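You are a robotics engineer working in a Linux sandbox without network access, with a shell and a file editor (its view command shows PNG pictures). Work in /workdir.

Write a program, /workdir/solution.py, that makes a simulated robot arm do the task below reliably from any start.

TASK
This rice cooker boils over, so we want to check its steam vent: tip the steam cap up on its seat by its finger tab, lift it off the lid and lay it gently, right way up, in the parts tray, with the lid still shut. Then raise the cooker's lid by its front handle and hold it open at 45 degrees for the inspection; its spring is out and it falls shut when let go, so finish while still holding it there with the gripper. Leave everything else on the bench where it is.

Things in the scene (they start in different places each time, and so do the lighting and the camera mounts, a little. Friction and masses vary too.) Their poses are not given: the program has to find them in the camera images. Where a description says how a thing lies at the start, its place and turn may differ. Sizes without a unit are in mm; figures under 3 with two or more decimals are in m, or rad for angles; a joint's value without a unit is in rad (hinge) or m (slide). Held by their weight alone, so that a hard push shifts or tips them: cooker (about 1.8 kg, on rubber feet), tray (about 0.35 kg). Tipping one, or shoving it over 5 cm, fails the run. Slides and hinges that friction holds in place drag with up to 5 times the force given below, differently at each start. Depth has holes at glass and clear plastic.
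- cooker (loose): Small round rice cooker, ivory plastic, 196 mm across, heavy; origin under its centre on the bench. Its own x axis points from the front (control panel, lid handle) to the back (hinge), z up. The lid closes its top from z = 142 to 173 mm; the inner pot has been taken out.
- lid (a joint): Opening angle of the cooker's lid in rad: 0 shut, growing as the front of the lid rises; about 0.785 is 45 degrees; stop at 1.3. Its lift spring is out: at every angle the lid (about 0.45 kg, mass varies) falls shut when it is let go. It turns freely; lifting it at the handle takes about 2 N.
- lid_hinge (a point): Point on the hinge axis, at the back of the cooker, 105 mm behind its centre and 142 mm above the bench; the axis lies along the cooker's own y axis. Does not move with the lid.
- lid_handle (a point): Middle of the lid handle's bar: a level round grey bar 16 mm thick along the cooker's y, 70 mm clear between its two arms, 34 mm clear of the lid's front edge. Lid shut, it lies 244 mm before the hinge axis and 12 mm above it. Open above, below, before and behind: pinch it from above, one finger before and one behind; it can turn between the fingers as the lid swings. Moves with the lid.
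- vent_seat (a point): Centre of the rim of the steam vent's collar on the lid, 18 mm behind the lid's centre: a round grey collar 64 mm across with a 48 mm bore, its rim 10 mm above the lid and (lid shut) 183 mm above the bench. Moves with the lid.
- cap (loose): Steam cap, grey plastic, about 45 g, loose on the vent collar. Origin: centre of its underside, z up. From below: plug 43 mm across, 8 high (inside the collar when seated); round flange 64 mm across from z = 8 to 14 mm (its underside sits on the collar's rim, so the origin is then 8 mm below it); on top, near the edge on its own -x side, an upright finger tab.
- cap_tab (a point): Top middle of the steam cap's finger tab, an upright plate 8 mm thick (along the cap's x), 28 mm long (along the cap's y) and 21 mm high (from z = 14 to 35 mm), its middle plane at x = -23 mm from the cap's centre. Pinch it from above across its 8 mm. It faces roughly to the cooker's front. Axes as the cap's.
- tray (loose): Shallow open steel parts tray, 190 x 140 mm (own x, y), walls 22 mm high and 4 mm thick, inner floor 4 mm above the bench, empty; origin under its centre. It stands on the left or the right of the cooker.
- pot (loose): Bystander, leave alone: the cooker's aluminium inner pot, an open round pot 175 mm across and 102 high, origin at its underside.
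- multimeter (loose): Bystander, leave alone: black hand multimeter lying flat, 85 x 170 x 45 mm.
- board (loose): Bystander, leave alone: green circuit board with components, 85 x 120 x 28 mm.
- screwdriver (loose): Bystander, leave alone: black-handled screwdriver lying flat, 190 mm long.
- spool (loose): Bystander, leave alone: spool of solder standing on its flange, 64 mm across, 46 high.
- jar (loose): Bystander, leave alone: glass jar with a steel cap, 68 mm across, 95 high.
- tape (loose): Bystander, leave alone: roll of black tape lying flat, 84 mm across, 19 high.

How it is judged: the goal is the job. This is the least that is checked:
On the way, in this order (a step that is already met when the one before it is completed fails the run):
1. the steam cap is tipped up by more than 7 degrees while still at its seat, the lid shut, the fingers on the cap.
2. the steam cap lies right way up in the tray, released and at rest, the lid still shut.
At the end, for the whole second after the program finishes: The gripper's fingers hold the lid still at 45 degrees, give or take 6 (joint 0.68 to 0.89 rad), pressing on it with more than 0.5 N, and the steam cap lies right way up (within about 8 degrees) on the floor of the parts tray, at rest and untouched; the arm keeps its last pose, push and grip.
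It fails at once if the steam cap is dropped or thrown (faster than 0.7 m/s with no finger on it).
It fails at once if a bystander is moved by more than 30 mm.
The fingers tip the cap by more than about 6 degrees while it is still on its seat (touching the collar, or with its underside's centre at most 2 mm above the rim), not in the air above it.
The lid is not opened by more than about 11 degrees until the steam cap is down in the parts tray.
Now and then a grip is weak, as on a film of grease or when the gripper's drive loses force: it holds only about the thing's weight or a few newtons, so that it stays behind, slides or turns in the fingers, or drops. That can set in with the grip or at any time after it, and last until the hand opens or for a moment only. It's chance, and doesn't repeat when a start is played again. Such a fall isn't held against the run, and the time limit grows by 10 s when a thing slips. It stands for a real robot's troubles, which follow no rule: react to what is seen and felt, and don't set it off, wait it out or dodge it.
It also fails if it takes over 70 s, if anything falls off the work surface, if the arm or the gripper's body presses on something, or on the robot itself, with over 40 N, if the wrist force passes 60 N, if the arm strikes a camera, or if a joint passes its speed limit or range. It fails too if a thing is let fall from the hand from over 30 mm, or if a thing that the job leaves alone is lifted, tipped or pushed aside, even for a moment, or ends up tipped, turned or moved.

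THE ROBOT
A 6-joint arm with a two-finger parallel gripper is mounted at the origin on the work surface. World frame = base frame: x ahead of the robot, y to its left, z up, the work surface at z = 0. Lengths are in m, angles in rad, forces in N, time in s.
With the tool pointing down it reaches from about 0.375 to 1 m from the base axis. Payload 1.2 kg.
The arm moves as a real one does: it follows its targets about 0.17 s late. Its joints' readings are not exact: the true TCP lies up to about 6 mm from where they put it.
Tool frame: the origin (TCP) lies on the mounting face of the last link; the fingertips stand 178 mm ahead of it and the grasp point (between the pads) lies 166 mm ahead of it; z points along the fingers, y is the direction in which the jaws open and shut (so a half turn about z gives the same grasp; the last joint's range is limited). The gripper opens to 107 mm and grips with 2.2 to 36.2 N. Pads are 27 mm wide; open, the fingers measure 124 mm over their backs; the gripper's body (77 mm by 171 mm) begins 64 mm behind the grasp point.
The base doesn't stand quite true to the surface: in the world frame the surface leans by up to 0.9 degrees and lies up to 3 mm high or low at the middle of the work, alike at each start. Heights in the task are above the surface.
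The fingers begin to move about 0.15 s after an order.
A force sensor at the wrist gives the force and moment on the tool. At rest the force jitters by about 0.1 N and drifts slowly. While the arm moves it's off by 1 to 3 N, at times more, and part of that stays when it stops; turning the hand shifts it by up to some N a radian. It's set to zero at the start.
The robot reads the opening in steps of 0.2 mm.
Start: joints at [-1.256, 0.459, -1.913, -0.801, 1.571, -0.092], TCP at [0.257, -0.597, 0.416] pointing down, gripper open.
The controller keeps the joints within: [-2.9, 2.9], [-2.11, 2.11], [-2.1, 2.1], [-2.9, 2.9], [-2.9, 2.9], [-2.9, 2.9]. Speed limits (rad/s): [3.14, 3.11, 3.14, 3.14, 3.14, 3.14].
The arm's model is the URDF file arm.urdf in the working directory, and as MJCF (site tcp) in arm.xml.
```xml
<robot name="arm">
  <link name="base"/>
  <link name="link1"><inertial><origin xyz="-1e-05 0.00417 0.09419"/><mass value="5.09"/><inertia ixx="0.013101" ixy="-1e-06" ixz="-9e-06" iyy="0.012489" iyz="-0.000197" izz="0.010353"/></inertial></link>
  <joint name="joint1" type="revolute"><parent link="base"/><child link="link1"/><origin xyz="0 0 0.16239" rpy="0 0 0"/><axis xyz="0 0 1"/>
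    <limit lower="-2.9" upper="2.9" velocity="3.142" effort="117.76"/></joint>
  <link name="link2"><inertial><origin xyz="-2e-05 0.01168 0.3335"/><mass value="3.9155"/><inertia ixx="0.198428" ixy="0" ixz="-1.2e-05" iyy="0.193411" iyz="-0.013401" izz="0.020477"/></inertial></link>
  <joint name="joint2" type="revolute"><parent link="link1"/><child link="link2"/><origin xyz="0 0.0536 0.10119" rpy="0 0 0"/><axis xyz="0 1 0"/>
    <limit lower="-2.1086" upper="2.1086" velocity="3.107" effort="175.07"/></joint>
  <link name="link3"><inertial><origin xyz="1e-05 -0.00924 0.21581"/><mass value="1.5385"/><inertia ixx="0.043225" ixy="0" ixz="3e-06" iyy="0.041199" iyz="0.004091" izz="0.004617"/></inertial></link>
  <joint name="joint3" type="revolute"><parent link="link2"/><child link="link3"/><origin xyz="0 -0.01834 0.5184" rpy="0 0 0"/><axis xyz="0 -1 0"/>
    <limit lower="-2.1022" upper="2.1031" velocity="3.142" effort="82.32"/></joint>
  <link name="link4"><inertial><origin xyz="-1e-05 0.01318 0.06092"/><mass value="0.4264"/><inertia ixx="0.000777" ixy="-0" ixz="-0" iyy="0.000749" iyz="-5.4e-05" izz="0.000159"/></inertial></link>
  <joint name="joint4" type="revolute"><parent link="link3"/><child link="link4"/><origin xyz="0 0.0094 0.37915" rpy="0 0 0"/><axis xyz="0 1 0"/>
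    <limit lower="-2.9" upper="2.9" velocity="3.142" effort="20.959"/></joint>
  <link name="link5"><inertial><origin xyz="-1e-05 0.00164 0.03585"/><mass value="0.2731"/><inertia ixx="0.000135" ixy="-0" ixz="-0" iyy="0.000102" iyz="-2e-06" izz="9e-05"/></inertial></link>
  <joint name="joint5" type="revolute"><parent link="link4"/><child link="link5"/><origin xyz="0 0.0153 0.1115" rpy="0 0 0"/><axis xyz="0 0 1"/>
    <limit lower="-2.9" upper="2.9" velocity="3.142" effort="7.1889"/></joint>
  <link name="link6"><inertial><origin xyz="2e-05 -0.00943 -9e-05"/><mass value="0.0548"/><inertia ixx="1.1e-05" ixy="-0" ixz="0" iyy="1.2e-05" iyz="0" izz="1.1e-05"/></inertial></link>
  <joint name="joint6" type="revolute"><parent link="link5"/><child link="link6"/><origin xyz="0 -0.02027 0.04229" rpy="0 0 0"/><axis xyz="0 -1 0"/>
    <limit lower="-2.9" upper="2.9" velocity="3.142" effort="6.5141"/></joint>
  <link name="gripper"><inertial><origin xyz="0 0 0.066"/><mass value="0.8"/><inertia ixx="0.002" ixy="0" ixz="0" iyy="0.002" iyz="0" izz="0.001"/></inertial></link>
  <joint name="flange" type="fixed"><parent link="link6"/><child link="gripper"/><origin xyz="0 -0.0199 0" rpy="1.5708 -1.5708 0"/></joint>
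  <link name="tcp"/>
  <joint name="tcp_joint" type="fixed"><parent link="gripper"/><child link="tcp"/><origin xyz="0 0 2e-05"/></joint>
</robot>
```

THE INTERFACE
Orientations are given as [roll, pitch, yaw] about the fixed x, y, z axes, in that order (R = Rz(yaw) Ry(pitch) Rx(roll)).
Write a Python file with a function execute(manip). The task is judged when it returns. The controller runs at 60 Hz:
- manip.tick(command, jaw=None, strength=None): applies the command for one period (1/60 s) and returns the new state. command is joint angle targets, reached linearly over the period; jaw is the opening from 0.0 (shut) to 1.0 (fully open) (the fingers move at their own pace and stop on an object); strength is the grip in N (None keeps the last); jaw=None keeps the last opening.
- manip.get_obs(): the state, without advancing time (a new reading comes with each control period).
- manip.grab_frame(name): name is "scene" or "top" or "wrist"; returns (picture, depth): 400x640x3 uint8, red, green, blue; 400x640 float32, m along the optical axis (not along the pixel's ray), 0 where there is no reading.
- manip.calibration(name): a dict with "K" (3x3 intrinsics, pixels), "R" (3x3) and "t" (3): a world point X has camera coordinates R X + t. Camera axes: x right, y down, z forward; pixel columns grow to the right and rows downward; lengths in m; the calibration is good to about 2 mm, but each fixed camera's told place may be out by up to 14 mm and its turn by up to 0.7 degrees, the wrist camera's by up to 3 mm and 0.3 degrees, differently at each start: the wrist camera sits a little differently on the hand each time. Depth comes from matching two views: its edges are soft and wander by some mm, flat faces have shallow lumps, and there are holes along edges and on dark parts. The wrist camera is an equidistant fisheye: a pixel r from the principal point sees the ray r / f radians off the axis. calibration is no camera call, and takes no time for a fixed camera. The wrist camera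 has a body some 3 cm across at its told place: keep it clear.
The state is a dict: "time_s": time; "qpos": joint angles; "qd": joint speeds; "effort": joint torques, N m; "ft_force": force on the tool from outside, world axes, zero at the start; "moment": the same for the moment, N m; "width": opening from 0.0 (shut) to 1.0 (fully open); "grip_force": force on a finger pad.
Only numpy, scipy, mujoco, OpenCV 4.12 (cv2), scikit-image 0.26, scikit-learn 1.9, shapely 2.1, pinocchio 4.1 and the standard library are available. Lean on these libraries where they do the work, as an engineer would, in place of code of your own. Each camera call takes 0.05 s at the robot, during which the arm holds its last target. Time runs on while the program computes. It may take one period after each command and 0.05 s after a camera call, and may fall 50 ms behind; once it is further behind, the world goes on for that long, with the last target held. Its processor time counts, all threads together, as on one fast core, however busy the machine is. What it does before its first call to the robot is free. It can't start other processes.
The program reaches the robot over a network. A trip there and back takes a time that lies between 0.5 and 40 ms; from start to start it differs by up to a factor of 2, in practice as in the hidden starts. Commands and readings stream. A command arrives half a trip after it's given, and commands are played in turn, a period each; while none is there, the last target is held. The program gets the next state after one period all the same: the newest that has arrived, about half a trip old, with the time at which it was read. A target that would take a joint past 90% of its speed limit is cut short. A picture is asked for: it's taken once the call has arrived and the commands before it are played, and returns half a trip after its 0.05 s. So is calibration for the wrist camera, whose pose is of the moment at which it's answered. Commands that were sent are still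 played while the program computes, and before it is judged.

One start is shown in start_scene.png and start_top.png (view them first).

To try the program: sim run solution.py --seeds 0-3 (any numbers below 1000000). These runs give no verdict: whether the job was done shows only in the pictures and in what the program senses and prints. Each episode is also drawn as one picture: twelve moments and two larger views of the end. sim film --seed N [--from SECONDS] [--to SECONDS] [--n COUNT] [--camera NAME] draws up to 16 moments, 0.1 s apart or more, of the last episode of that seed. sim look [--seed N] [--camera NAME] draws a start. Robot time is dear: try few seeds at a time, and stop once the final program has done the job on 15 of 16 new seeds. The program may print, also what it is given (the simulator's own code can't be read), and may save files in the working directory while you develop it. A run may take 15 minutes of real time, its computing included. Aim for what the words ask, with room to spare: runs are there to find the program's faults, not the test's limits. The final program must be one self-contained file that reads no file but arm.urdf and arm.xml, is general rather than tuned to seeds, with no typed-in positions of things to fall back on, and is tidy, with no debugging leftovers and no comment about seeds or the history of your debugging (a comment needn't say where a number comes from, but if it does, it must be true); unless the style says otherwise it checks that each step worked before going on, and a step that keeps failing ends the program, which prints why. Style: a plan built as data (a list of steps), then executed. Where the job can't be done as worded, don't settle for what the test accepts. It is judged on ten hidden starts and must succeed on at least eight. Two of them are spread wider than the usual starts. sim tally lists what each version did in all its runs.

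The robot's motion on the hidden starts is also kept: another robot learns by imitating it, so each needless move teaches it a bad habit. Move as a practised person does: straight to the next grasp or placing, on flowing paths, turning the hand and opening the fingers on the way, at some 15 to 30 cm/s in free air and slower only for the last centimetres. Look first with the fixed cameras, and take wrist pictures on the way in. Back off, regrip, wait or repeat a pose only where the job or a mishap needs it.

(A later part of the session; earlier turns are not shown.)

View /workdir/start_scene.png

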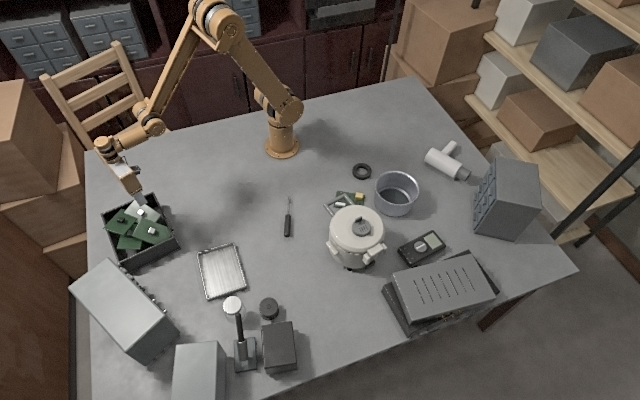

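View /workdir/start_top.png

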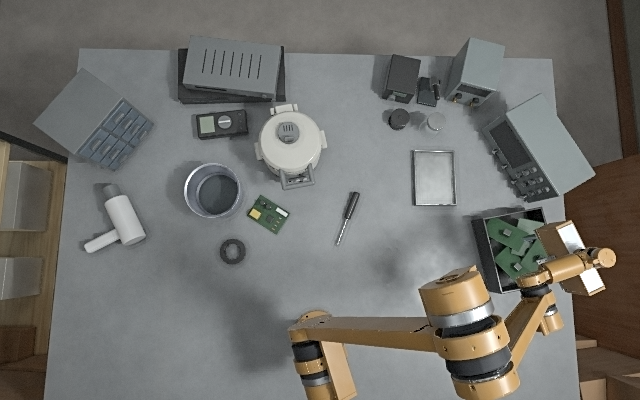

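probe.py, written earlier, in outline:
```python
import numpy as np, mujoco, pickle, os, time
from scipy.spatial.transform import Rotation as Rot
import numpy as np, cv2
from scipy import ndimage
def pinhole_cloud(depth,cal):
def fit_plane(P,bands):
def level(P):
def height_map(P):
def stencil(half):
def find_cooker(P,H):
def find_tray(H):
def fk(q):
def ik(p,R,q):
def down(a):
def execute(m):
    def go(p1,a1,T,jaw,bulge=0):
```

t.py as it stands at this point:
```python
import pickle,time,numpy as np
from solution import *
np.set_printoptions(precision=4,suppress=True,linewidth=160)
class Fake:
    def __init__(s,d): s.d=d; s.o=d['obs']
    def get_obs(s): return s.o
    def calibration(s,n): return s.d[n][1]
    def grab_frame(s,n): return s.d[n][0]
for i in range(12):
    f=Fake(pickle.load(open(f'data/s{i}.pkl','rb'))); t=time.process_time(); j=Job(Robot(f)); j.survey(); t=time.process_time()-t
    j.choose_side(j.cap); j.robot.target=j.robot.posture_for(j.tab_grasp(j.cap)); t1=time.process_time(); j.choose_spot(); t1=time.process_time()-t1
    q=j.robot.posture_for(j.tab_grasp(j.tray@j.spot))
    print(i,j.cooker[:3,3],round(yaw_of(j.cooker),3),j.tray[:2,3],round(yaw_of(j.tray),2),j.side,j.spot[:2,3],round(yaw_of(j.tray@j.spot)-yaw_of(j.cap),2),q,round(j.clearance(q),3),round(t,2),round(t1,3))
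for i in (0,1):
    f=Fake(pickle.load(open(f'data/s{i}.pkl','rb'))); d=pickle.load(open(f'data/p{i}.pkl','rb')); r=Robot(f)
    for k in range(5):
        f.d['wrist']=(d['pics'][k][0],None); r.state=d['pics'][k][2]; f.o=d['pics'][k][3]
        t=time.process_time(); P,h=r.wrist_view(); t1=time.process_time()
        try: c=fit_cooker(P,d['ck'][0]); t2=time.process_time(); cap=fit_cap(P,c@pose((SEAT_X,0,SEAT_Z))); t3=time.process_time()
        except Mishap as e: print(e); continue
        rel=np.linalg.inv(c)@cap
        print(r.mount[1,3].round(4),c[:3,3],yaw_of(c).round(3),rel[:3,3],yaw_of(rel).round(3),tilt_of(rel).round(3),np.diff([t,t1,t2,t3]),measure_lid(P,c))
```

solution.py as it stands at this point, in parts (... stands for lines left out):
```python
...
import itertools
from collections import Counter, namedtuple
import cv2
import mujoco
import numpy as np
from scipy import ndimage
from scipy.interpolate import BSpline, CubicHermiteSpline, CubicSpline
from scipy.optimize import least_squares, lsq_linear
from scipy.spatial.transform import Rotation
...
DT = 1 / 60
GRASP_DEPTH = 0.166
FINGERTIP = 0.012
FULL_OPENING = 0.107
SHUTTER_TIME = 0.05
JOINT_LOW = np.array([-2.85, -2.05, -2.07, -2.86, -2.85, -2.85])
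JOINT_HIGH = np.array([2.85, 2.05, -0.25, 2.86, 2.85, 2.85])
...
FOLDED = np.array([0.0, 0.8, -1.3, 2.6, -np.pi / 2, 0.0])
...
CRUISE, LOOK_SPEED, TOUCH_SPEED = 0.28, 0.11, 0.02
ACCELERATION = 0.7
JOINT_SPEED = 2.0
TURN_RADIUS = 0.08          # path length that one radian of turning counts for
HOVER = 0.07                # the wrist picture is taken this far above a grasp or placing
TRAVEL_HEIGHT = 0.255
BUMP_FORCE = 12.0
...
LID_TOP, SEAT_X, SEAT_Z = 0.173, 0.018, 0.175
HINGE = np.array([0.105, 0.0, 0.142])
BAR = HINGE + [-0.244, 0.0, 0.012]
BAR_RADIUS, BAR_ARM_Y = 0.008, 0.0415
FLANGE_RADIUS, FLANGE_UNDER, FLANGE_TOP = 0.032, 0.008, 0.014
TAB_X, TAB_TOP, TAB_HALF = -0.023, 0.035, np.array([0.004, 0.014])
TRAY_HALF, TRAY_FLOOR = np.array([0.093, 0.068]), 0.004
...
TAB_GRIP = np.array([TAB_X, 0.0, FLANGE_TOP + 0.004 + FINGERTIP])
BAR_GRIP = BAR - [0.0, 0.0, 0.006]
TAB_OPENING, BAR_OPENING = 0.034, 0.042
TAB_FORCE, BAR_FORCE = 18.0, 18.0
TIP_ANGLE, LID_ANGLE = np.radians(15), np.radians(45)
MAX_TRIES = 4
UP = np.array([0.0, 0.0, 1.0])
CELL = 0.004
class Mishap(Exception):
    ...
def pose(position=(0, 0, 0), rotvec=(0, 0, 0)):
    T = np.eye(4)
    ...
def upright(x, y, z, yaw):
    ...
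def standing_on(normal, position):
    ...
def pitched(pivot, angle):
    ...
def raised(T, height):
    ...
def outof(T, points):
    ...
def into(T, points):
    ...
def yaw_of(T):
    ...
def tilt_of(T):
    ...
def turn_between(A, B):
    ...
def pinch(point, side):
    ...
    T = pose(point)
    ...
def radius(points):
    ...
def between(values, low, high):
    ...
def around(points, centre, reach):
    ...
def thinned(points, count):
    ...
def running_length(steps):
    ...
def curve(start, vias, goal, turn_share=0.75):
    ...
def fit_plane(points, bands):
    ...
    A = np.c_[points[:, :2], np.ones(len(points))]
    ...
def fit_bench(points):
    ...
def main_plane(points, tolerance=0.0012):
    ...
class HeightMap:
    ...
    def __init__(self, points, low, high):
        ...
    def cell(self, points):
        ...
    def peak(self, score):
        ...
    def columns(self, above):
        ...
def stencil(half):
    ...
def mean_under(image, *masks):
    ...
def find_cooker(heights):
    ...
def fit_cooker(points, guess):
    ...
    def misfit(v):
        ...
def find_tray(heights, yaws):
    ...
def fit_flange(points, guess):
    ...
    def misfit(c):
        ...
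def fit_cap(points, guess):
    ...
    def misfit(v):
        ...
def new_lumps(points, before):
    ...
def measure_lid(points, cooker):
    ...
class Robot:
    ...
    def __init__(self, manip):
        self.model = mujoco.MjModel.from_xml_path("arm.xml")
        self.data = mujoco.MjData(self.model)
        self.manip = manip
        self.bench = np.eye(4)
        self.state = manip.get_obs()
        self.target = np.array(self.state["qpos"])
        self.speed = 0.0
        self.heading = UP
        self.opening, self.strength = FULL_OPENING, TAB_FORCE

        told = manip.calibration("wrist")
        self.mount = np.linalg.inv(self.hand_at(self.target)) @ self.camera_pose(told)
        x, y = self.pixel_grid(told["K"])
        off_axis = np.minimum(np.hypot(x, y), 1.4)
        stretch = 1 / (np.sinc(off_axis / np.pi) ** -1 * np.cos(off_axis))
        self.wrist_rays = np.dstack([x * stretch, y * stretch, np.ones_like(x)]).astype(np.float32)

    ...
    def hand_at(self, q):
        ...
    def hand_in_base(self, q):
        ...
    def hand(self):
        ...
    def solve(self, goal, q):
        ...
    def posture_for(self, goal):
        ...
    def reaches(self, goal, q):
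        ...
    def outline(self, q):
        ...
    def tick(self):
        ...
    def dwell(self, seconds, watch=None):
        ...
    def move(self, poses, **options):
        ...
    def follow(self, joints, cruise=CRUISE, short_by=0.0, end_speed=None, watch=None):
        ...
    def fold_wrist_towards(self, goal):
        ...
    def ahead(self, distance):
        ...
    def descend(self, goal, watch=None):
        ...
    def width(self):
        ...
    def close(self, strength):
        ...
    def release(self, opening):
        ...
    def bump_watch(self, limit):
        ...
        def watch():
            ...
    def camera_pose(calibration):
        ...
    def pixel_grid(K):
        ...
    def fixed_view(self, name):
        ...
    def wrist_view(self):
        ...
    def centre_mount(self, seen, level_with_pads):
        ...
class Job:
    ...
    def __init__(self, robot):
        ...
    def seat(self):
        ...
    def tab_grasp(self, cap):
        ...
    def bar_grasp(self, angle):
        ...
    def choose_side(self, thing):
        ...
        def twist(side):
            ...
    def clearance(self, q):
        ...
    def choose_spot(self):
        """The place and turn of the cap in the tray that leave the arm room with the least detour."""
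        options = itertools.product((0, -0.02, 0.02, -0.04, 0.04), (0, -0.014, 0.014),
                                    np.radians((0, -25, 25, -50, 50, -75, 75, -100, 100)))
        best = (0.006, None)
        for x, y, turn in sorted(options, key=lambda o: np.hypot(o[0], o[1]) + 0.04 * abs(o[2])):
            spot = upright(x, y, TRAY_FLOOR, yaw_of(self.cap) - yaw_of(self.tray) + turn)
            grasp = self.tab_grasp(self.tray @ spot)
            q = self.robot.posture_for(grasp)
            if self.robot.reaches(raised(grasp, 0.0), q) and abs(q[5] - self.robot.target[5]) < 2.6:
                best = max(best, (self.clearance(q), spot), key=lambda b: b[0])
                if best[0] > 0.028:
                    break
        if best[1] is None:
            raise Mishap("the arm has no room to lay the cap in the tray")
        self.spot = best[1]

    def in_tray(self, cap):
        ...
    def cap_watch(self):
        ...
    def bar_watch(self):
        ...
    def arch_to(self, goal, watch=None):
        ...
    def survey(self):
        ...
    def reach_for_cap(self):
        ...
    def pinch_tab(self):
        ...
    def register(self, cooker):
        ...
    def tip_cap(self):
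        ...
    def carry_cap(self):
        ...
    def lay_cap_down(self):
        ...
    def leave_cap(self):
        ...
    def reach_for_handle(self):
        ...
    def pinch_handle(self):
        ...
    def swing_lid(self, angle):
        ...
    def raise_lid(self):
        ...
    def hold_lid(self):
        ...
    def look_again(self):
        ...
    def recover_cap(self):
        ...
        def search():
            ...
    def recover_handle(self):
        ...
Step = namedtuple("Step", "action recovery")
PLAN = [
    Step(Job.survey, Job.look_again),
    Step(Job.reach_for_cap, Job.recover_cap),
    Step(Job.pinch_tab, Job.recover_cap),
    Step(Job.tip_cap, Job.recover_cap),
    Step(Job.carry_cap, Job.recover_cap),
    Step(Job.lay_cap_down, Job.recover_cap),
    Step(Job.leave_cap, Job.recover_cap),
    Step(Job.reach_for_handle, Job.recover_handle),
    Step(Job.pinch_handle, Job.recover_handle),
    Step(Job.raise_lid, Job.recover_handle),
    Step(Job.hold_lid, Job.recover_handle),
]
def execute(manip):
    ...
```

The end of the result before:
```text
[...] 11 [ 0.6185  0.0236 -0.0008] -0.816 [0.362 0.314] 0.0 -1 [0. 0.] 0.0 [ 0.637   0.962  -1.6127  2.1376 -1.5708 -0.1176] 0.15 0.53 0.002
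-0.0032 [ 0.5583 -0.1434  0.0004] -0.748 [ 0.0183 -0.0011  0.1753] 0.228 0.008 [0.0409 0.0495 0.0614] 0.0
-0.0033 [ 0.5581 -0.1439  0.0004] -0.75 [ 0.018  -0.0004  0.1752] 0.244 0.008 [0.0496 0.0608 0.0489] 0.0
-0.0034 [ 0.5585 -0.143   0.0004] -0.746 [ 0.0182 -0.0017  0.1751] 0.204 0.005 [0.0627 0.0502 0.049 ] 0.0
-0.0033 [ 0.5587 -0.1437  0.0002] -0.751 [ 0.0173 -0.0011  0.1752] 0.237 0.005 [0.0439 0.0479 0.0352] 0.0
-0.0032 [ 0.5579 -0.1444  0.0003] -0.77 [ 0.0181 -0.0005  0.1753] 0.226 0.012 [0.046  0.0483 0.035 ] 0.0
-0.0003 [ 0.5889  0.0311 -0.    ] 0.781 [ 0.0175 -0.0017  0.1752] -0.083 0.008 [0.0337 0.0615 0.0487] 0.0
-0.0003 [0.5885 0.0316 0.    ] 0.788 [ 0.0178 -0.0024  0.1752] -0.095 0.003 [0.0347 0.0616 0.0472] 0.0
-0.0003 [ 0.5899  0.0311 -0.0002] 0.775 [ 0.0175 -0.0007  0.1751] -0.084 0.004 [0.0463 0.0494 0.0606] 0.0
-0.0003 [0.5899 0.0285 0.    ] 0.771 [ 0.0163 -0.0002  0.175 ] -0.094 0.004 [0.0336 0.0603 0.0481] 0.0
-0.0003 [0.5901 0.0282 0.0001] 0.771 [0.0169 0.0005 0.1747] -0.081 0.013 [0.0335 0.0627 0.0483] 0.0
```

```bash
cd /workdir; cat > t2.py <<'E'
import pickle,time,numpy as np,cProfile,pstats
from solution import *
import scipy; print(scipy.__version__)
exec(open('t.py').read().split('for i in range(12)')[0])
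f=Fake(pickle.load(open(f'data/s0.pkl','rb'))); d=pickle.load(open(f'data/p0.pkl','rb')); r=Robot(f)
f.d['wrist']=(d['pics'][2][0],None); r.state=d['pics'][2][2]; f.o=d['pics'][2][3]
r.target=r.posture_for(pose((.57,0,.27))@pinch((0,0,0),1)); r.follow=lambda *a,**k:None
def go():
  for _ in range(10):
    P,h=r.wrist_view();c=fit_cooker(P,d['ck'][0]);cap=fit_cap(P,c@pose((SEAT_X,0,SEAT_Z))); r.descend(raised(r.hand,-.07))
t=time.time();p=time.process_time();go();print(time.time()-t,time.process_time()-p)
cProfile.run('go()','/tmp/pr');pstats.Stats('/tmp/pr').sort_stats('cumtime').print_stats(22)
E
python t2.py | cut -c1-150; env | grep -i thread
```

```text
1.16.1
0.44247865676879883 1.748537353
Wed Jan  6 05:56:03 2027    /tmp/pr

         272354 function calls (272054 primitive calls) in 0.520 seconds

   Ordered by: cumulative time
   List reduced from 306 to 22 due to restriction <22>

   ncalls  tottime  percall  cumtime  percall filename:lineno(function)
        1    0.000    0.000    0.520    0.520 {built-in method builtins.exec}
        1    0.000    0.000    0.520    0.520 <string>:1(<module>)
        1    0.000    0.000    0.520    0.520 /workdir/t2.py:8(go)
       10    0.012    0.001    0.175    0.017 /workdir/solution.py:233(fit_cooker)
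       10    0.001    0.000    0.152    0.015 /workdir/solution.py:309(fit_cap)
       10    0.043    0.004    0.104    0.010 /workdir/solution.py:579(wrist_view)
       10    0.000    0.000    0.088    0.009 /workdir/solution.py:516(descend)
       10    0.004    0.000    0.083    0.008 /workdir/solution.py:283(fit_flange)
       40    0.047    0.001    0.073    0.002 /workdir/solution.py:129(around)
       10    0.000    0.000    0.060    0.006 /workdir/solution.py:454(move)
```

```bash
cd /workdir; sed -i 's|stretch = 1 / (np.sinc(off_axis / np.pi) \*\* -1 \* np.cos(off_axis))|stretch = np.sinc(off_axis / np.pi) / np.cos(off_axis)|; s/reaches(raised(grasp, 0.0), q)/reaches(grasp, q)/' solution.py
cat > hooks.py <<'E'


import pickle, time, os, traceback
_execute = execute
def execute(manip):
    log={'ticks':[],'pics':[],'steps':[]}
    class W:
        def tick(s,q,jaw=None,strength=None):
            o=manip.tick(q,jaw=jaw,strength=strength); log['ticks'].append((np.array(q),jaw,o)); return o
        def get_obs(s): return manip.get_obs()
        def calibration(s,n):
            c=manip.calibration(n); log.setdefault('cal',{})[n]=c; return c
        def grab_frame(s,n):
            a=manip.get_obs(); f=manip.grab_frame(n); log['pics'].append((n,f,a,manip.get_obs())); return f
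    np.set_printoptions(precision=4,suppress=True,linewidth=160)
    wrapped={}
    def wrap(f):
        def g(job):
            t=manip.get_obs()['time_s']; n=len(log['ticks'])
            try: return f(job)
            finally:
                o=manip.get_obs(); F=np.array([x[2]['ft_force'] for x in log['ticks'][n:]] or [[0,0,0]])
                log['steps'].append((f.__name__,t,o['time_s'],job.cooker,job.cap,job.tray,job.robot.bench,job.robot.mount.copy()))
                if VERBOSE: print(f"  {f.__name__:17s}{t:6.2f}-{o['time_s']:5.2f} w={o['width']*107:5.1f} g={o['grip_force']:4.1f} dF={np.abs(F-F[0]).max(0).round(1)} ck={job.cooker[:3,3]} {yaw_of(job.cooker):.3f} cap={job.cap[:3,3]}")
        g.__name__=f.__name__; return g
    for i,s in enumerate(PLAN):
        for f in s:
            if f.__name__ not in wrapped: wrapped[f.__name__]=wrap(f); setattr(Job,f.__name__,wrapped[f.__name__])
        PLAN[i]=Step(*(wrapped[f.__name__] for f in s))
    w=W()
    try: _execute(w)
    except Exception: print(traceback.format_exc())
    for _ in range(30): w.tick(log['ticks'][-1][0])
    w.grab_frame('wrist'); w.grab_frame('scene')
    name='data/r_%s.pkl'%os.urandom(2).hex(); pickle.dump(log,open(name,'wb')); print(name)
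VERBOSE=True
E
cat solution.py hooks.py > dev.py; sim run dev.py --seeds 0-1
```

```text
seed 0: ran (15.42 s, 0.27 s of it while the program computed)
  peaks (forces smoothed over 0.04 s; joint_speed as a share of its limit): {'wrist_N': 14.86, 'joint_speed': 0.61}
  printed:
      survey             0.01- 0.29 w=107.1 g= 0.0 dF=[0 0 0] ck=[ 0.5607 -0.1416 -0.0003] -0.756 cap=[ 0.5738 -0.1539  0.1747]
      reach_for_cap      0.29- 3.54 w= 34.0 g= 0.0 dF=[6.2 7.8 8.3] ck=[ 0.5607 -0.1416 -0.0003] -0.756 cap=[ 0.5738 -0.1539  0.1747]
      pinch_tab          3.54- 4.93 w=  7.9 g=18.0 dF=[2.2 1.9 4.1] ck=[ 0.5605 -0.1421  0.0003] -0.750 cap=[ 0.5742 -0.1535  0.1754]
      tip_cap            4.93- 5.57 w=  7.9 g=18.0 dF=[ 1.9  2.  15. ] ck=[ 0.5605 -0.1421  0.0003] -0.750 cap=[ 0.5742 -0.1535  0.1754]
      carry_cap          5.57- 7.02 w=  7.9 g=18.0 dF=[3.1 2.8 1.7] ck=[ 0.5605 -0.1421  0.0003] -0.750 cap=[ 0.5742 -0.1535  0.1754]
      lay_cap_down       7.02- 8.23 w= 17.8 g= 0.0 dF=[1.7 1.4 1.7] ck=[ 0.5605 -0.1421  0.0003] -0.750 cap=[ 0.4378 -0.3065  0.0038]
      leave_cap          8.23- 8.73 w= 34.0 g= 0.0 dF=[0.8 2.6 2.5] ck=[ 0.5605 -0.1421  0.0003] -0.750 cap=[ 0.436  -0.3086  0.0038]
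      reach_for_handle   8.73-10.23 w= 42.1 g= 0.0 dF=[4.  3.  3.4] ck=[ 0.5605 -0.1421  0.0003] -0.750 cap=[ 0.436  -0.3086  0.0038]
      pinch_handle      10.23-11.47 w= 15.5 g=18.0 dF=[4.7 7.1 3.5] ck=[ 0.5603 -0.1406  0.0004] -0.757 cap=[ 0.436  -0.3086  0.0038]
      raise_lid         11.47-13.11 w= 15.5 g=18.0 dF=[3.4 5.8 9.2] ck=[ 0.5603 -0.1406  0.0004] -0.757 cap=[ 0.436  -0.3086  0.0038]
    holding the lid at 45.0 degrees
      hold_lid          13.11-13.47 w= 15.5 g=18.0 dF=[1.5 1.1 1.1] ck=[ 0.5603 -0.1406  0.0004] -0.757 cap=[ 0.436  -0.3086  0.0038]
    data/r_6a19.pkl
seed 1: ran (16.3 s, 0.21 s of it while the program computed)
  peaks (forces smoothed over 0.04 s; joint_speed as a share of its limit): {'wrist_N': 13.3, 'joint_speed': 0.62}
  printed:
      survey             0.01- 0.28 w=107.1 g= 0.0 dF=[0 0 0] ck=[ 0.5706  0.0497 -0.0005] 0.795 cap=[0.5832 0.0625 0.1745]
      reach_for_cap      0.28- 3.79 w= 34.0 g= 0.0 dF=[8.6 8.6 7.2] ck=[ 0.5706  0.0497 -0.0005] 0.795 cap=[0.5832 0.0625 0.1745]
      pinch_tab          3.79- 5.03 w=  7.9 g=18.0 dF=[2.3 2.7 3. ] ck=[ 0.5886  0.0365 -0.0001] 0.773 cap=[0.6009 0.0492 0.175 ]
      tip_cap            5.03- 5.66 w=  7.9 g=18.0 dF=[ 2.   3.3 13.8] ck=[ 0.5886  0.0365 -0.0001] 0.773 cap=[0.6009 0.0492 0.175 ]
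      carry_cap          5.66- 7.56 w=  7.9 g=18.0 dF=[2.5 3.4 2.9] ck=[ 0.5886  0.0365 -0.0001] 0.773 cap=[0.6009 0.0492 0.175 ]
      lay_cap_down       7.56- 8.72 w= 16.4 g= 0.0 dF=[ 2.3  2.3 11.4] ck=[ 0.5886  0.0365 -0.0001] 0.773 cap=[0.384  0.3168 0.0037]
      leave_cap          8.72- 9.22 w= 34.0 g= 0.0 dF=[1.3 0.7 1.9] ck=[ 0.5886  0.0365 -0.0001] 0.773 cap=[0.3826 0.3178 0.0038]
      reach_for_handle   9.22-11.17 w= 42.1 g= 0.0 dF=[3.3 3.  3.6] ck=[ 0.5886  0.0365 -0.0001] 0.773 cap=[0.3826 0.3178 0.0038]
      pinch_handle      11.17-12.38 w= 15.5 g=18.0 dF=[2.2 2.  1.9] ck=[ 0.5883  0.0349 -0.0001] 0.781 cap=[0.3826 0.3178 0.0038]
      raise_lid         12.38-14.01 w= 15.5 g=18.0 dF=[5.6 4.7 4.5] ck=[ 0.5883  0.0349 -0.0001] 0.781 cap=[0.3826 0.3178 0.0038]
    holding the lid at 44.0 degrees
      hold_lid          14.01-14.38 w= 15.5 g=18.0 dF=[0.4 0.8 1.3] ck=[ 0.5883  0.0349 -0.0001] 0.781 cap=[0.3826 0.3178 0.0038]
    data/r_6e41.pkl
seed 0 drawn, picture: /workdir/pics/film_17_0.png
seed 1 drawn, picture: /workdir/pics/film_17_1.png
2 run
```

View /workdir/pics/film_17_0.png

```bash
cd /workdir; cat > pl.py <<'E'
import sys,pickle,numpy as np,cv2
from probe import fk
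rows=[]
for f in sys.argv[1:]:
    L=pickle.load(open(f,'rb')); T=np.array([x[2]['time_s'] for x in L['ticks']])
    P=np.array([fk(x[2]['qpos'])[0] for x in L['ticks']]); F=np.array([x[2]['ft_force'] for x in L['ticks']]); w=np.array([x[2]['width']*107 for x in L['ticks']])
    v=np.r_[0,0,0,0,np.linalg.norm(P[4:]-P[:-4],axis=1)/np.maximum(T[4:]-T[:-4],1e-3)]
    im=np.full((420,1900,3),255,'u1'); X=T*1880/T[-1]
    def ln(y,c): cv2.polylines(im,[np.c_[X,y].astype('i4')],False,c,1,cv2.LINE_AA)
    for g in (0,.1,.2,.3): ln(np.full(len(T),160-g*400),(220,220,220))
    for g in (-10,0,10): ln(np.full(len(T),300-g*5),(220,220,220))
    ln(160-v*400,(0,0,0)); ln(160-P[:,2]*400,(200,150,0)); ln(415-w,(200,0,200))
    for k,c in enumerate([(0,0,255),(0,160,0),(255,0,0)]): ln(300-F[:,k]*5,c)
    for s in L['steps']: x=int(s[1]*1880/T[-1]); cv2.line(im,(x,0),(x,420),(180,180,180)); cv2.putText(im,s[0][:12],(x+2,12+12*(L['steps'].index(s)%2) if 0 else 12),0,.4,(0,0,0))
    rows.append(im)
    ps=[p[1][0][...,::-1] for p in L['pics'] if p[0]=='wrist']; ps=(ps+[ps[0]*0]*12)[:max(8,(len(ps)+3)//4*4)][:12]
    rows.append(cv2.resize(np.vstack([np.hstack(ps[i:i+4]) for i in range(0,len(ps),4)]),(1900,297*len(ps)//4),interpolation=cv2.INTER_AREA))
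cv2.imwrite('a.png',np.vstack(rows))
E
python pl.py data/r_6a19.pkl data/r_6e41.pkl
```

View /workdir/a.png

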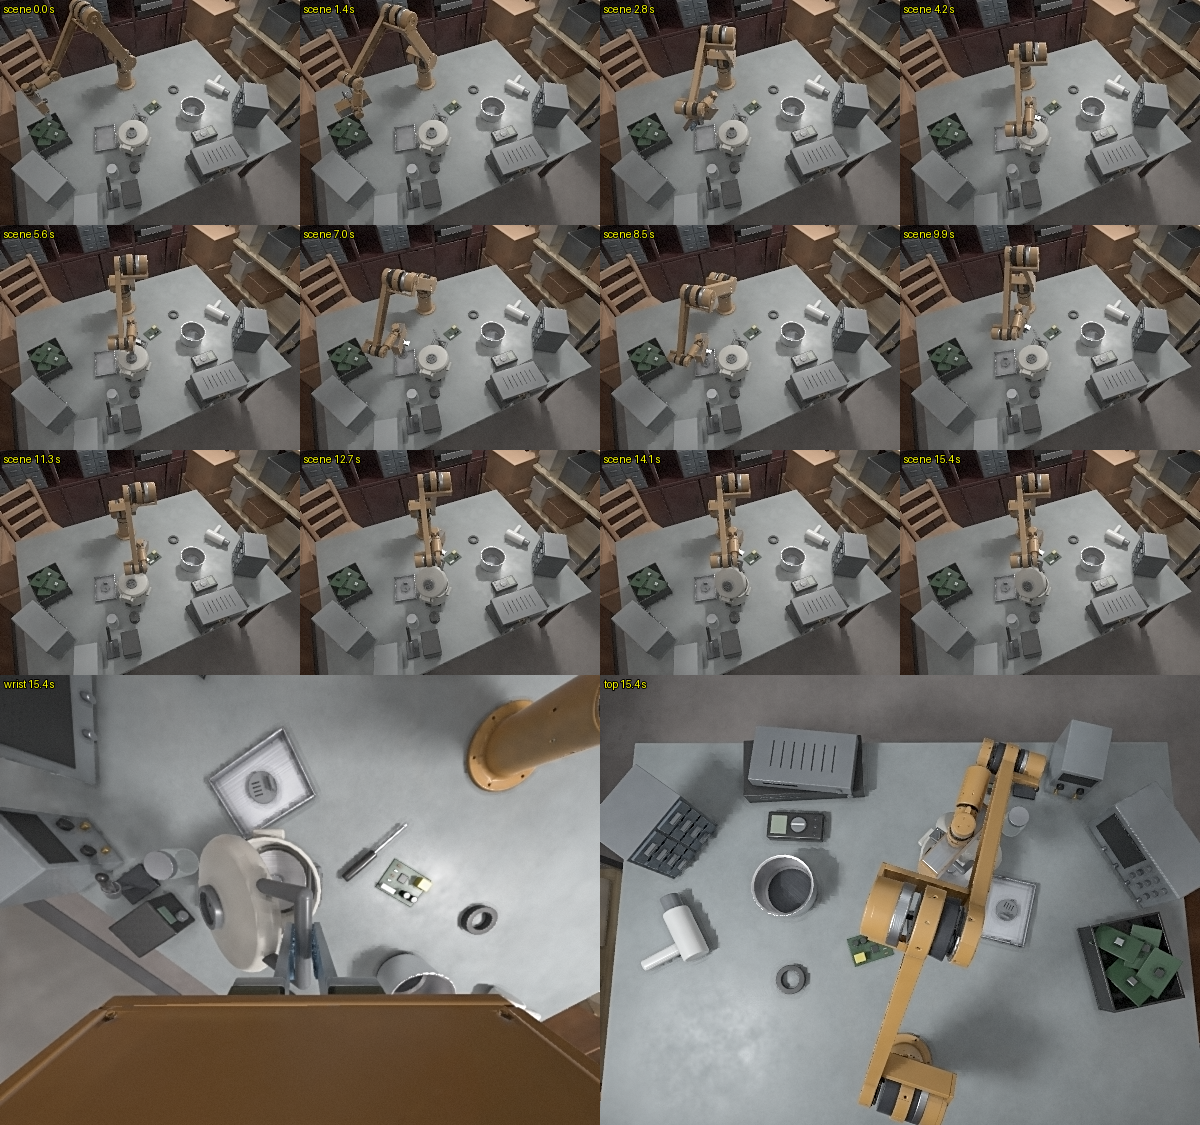

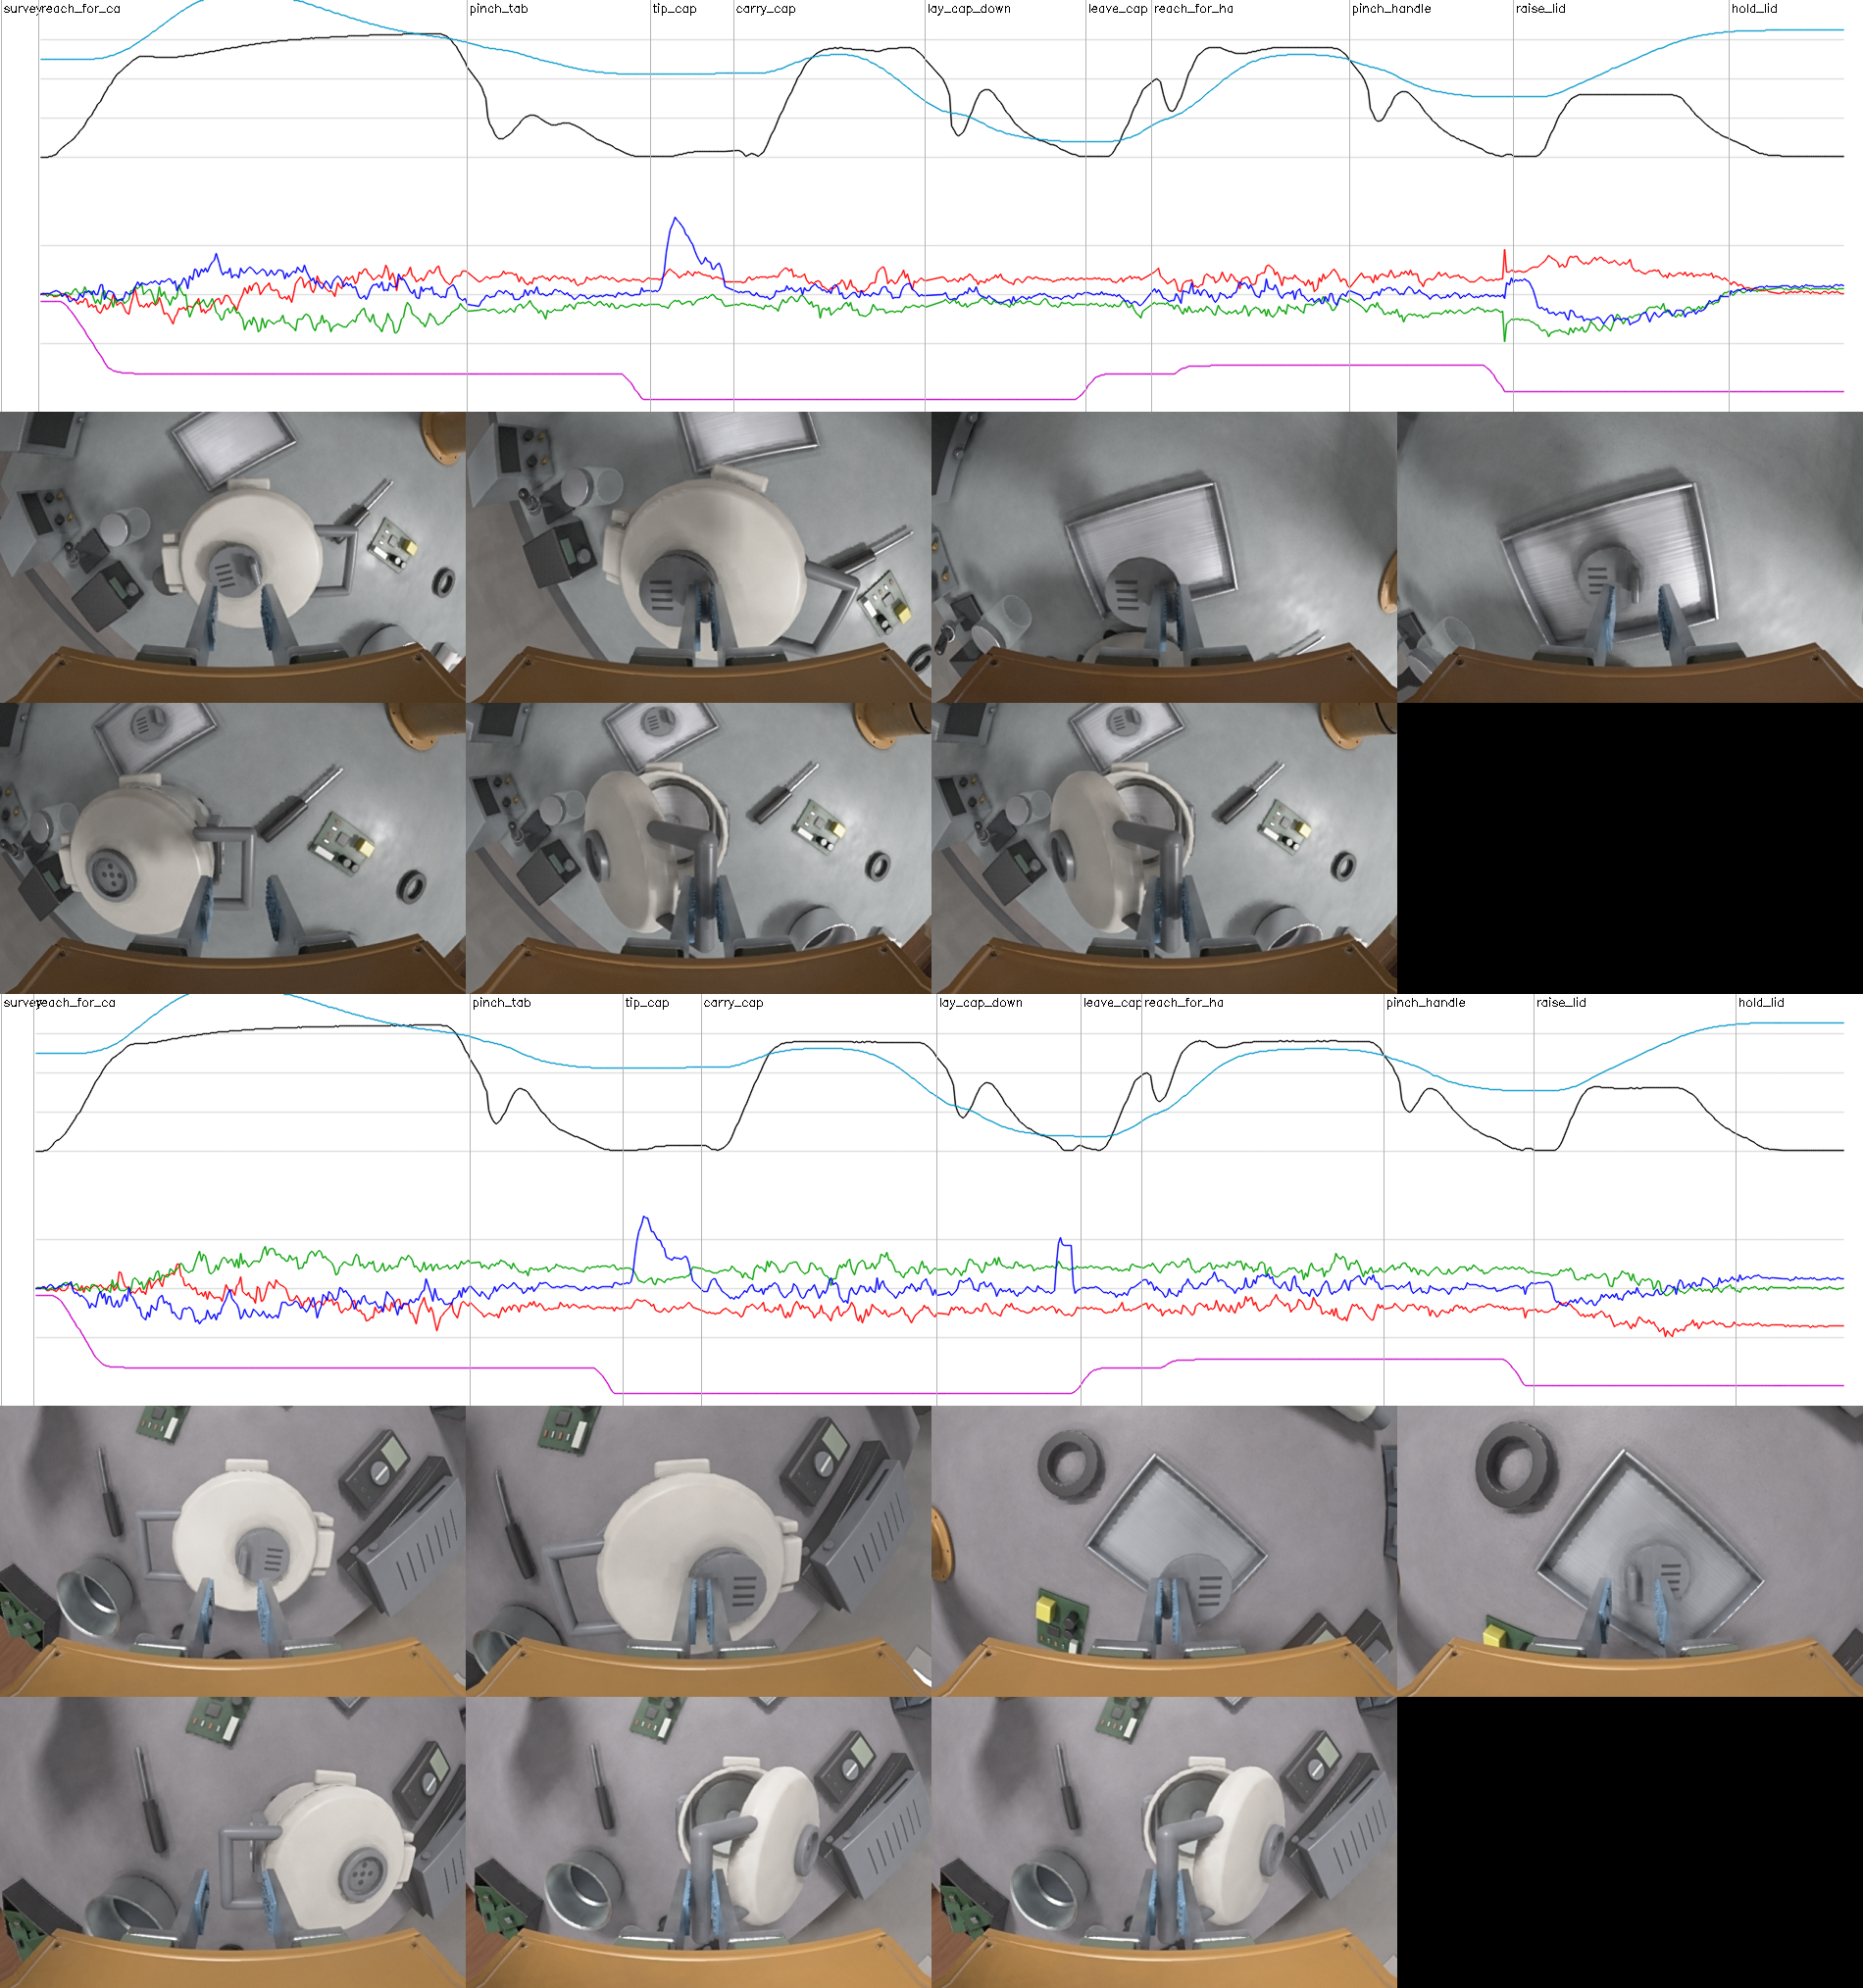

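```bash
cd /workdir; cat > t3.py <<'E'
import pickle,sys,numpy as np, solution as S
from solution import *
np.set_printoptions(precision=4,suppress=True,linewidth=160)
for f in sys.argv[1:]:
    L=pickle.load(open(f,'rb'))
    class F:
        o=L['ticks'][0][2]
        def get_obs(s): return s.o
        def calibration(s,n): return L['cal'][n]
        def grab_frame(s,n): return s.f
    m=F(); r=Robot(m); 
    TT=np.array([x[2]['time_s'] for x in L['ticks']])
    for n,fr,a,b in L['pics']:
        if n!='wrist': continue
        m.f=fr; m.o=b; r.state=a; P,h=r.wrist_view()
        v=(r.hand_at(a['qpos']+a['qd']*.01)-r.hand_at(a['qpos']))[:3,3]*100
        p=h[:3,3]*[1,1,0]; print(a['time_s'],b['time_s'],'v',v,'bench z under hand',outof(r.bench,p)[2].round(4),r.bench[:3,2],r.mount[1,3].round(4))
    s=[s for s in L['steps'] if s[0]=='tip_cap'][0]; r.bench=s[6]; cap=s[4]
    q0=None
    for q,j,o in [x for x in L['ticks'] if s[1]-.05<x[2]['time_s']<s[2]+.2][::3]:
        A=r.hand_at(o['qpos']);B=r.hand_at(q)
        if q0 is None: q0=into(B,outof(cap,np.array([-.032,0,.008])))
        print(o['time_s'],(into(cap,outof(A,q0))*1000).round(1),(into(cap,outof(B,q0))*1000).round(1),np.degrees(np.arccos(-A[2,2])).round(1),o['ft_force'][2].round(1))
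E
python t3.py data/r_6a19.pkl data/r_6e41.pkl
```

```text
3.5417 3.6167 v [ 0.0024  0.1865 -0.0863] bench z under hand 0.0063 [-0.0164  0.0019  0.9999] -0.0033
5.5 5.5667 v [-0.0141  0.0019  0.0084] bench z under hand 0.0062 [-0.0166  0.0017  0.9999] -0.0033
7.0167 7.0833 v [-0.0185 -0.0152 -0.2304] bench z under hand 0.005 [-0.0175  0.0033  0.9998] -0.0033
8.6667 8.7333 v [ 0.0022 -0.0017  0.1938] bench z under hand 0.0051 [-0.0181  0.0021  0.9998] -0.0033
10.2333 10.3083 v [ 0.0333  0.1995 -0.1015] bench z under hand 0.0039 [-0.017   0.0008  0.9999] -0.0032
13.4083 13.475 v [ 0.0017 -0.0028  0.001 ] bench z under hand 0.0057 [-0.017   0.001   0.9999] -0.0032
13.975 14.0417 v [ 0.0002 -0.     -0.0002] bench z under hand 0.0057 [-0.017   0.0011  0.9999] -0.0032
4.9 [-32.    0.    8.3] [-32.   0.   8.] 0.2 0.7
4.95 [-32.    0.    8.3] [-32.  -0.   8.] 0.2 0.6
5.0 [-32.    0.    8.3] [-32.  -0.   8.] 0.2 0.9
5.05 [-32.    0.    8.2] [-32.  -0.   8.] 0.2 8.5
5.1 [-32.   -0.    8.1] [-32.  -0.   8.] 0.5 14.4
5.15 [-31.9  -0.    8. ] [-32.  -0.   8.] 1.4 14.7
5.2 [-31.9  -0.    8. ] [-32.  -0.   8.] 2.7 12.0
5.25 [-31.9  -0.    8. ] [-32.  -0.   8.] 4.2 10.0
5.3 [-31.9  -0.    8. ] [-32.  -0.   8.] 5.8 7.2
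5.35 [-31.9  -0.    8. ] [-32.  -0.   8.] 7.5 7.5
5.4 [-31.9  -0.    8. ] [-32.  -0.   8.] 9.1 5.1
5.45 [-31.9  -0.    7.9] [-32.  -0.   8.] 10.8 6.3
5.5 [-31.9  -0.1   8.1] [-32.  -0.   8.] 12.5 1.4
5.6167 [-32.3  -0.3   8.9] [-32.   -0.    9.2] 14.4 0.5
5.6667 [-32.1  -0.3   8.6] [-32.1  -0.2  12.1] 14.7 0.5
5.7167 [-32.   -0.4   8.3] [-32.2  -0.9  16.7] 14.9 -0.3
3.7917 3.8583 v [-0.0525  0.1836 -0.0877] bench z under hand 0.0062 [-0.0108 -0.0047  0.9999] -0.0002
5.5917 5.6583 v [-0.0094 -0.01    0.0062] bench z under hand 0.007 [-0.0174 -0.0023  0.9998] -0.0002
7.5583 7.625 v [-0.0214  0.0217 -0.2186] bench z under hand 0.0028 [-0.0102 -0.0048  0.9999] -0.0002
9.1583 9.2167 v [ 0.0012 -0.0005  0.199 ] bench z under hand 0.0044 [-0.0112 -0.0042  0.9999] -0.0003
11.1667 11.225 v [ 0.0606 -0.1943 -0.0947] bench z under hand 0.0058 [-0.0144 -0.0002  0.9999] -0.0002
14.3083 14.375 v [0.0015 0.0018 0.0025] bench z under hand 0.0068 [-0.0142 -0.001   0.9999] -0.0002
14.875 14.9417 v [ 0.0005  0.0004 -0.0005] bench z under hand 0.0068 [-0.0142 -0.001   0.9999] -0.0002
4.9917 [-32.   -0.1   8.3] [-32.  -0.   8.] 0.3 0.9
5.0417 [-32.   -0.1   8.4] [-32.   0.   8.] 0.3 1.0
5.0917 [-32.   -0.1   8.3] [-32.   0.   8.] 0.3 1.4
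5.1417 [-32.    0.    8.2] [-32.   0.   8.] 0.3 9.5
5.1917 [-31.9   0.1   8.1] [-32.1   0.    7.9] 0.7 14.7
5.2417 [-31.9   0.2   8.1] [-32.1   0.    7.9] 1.7 12.8
5.2917 [-31.9   0.2   8.1] [-32.1   0.    7.9] 3.0 10.6
5.3417 [-31.8   0.3   8. ] [-32.1   0.    7.9] 4.5 8.5
5.3917 [-31.9   0.2   8. ] [-32.1   0.    7.9] 6.1 6.2
5.4417 [-31.9   0.2   8. ] [-32.1   0.    7.8] 7.8 6.2
5.4917 [-31.9   0.2   8. ] [-32.2   0.    7.8] 9.5 5.9
5.5417 [-31.9   0.2   8. ] [-32.2   0.    7.8] 11.2 6.4
5.5917 [-32.    0.1   8. ] [-32.2   0.    7.8] 12.7 1.5
5.7083 [-32.5   0.    8.2] [-32.2   0.    9. ] 14.5 -0.7
5.7583 [-32.4   0.1   8. ] [-32.1   0.3  11.9] 14.7 1.9
5.8083 [-32.2   0.2   8.1] [-32.    1.4  16.4] 14.9 0.0
```

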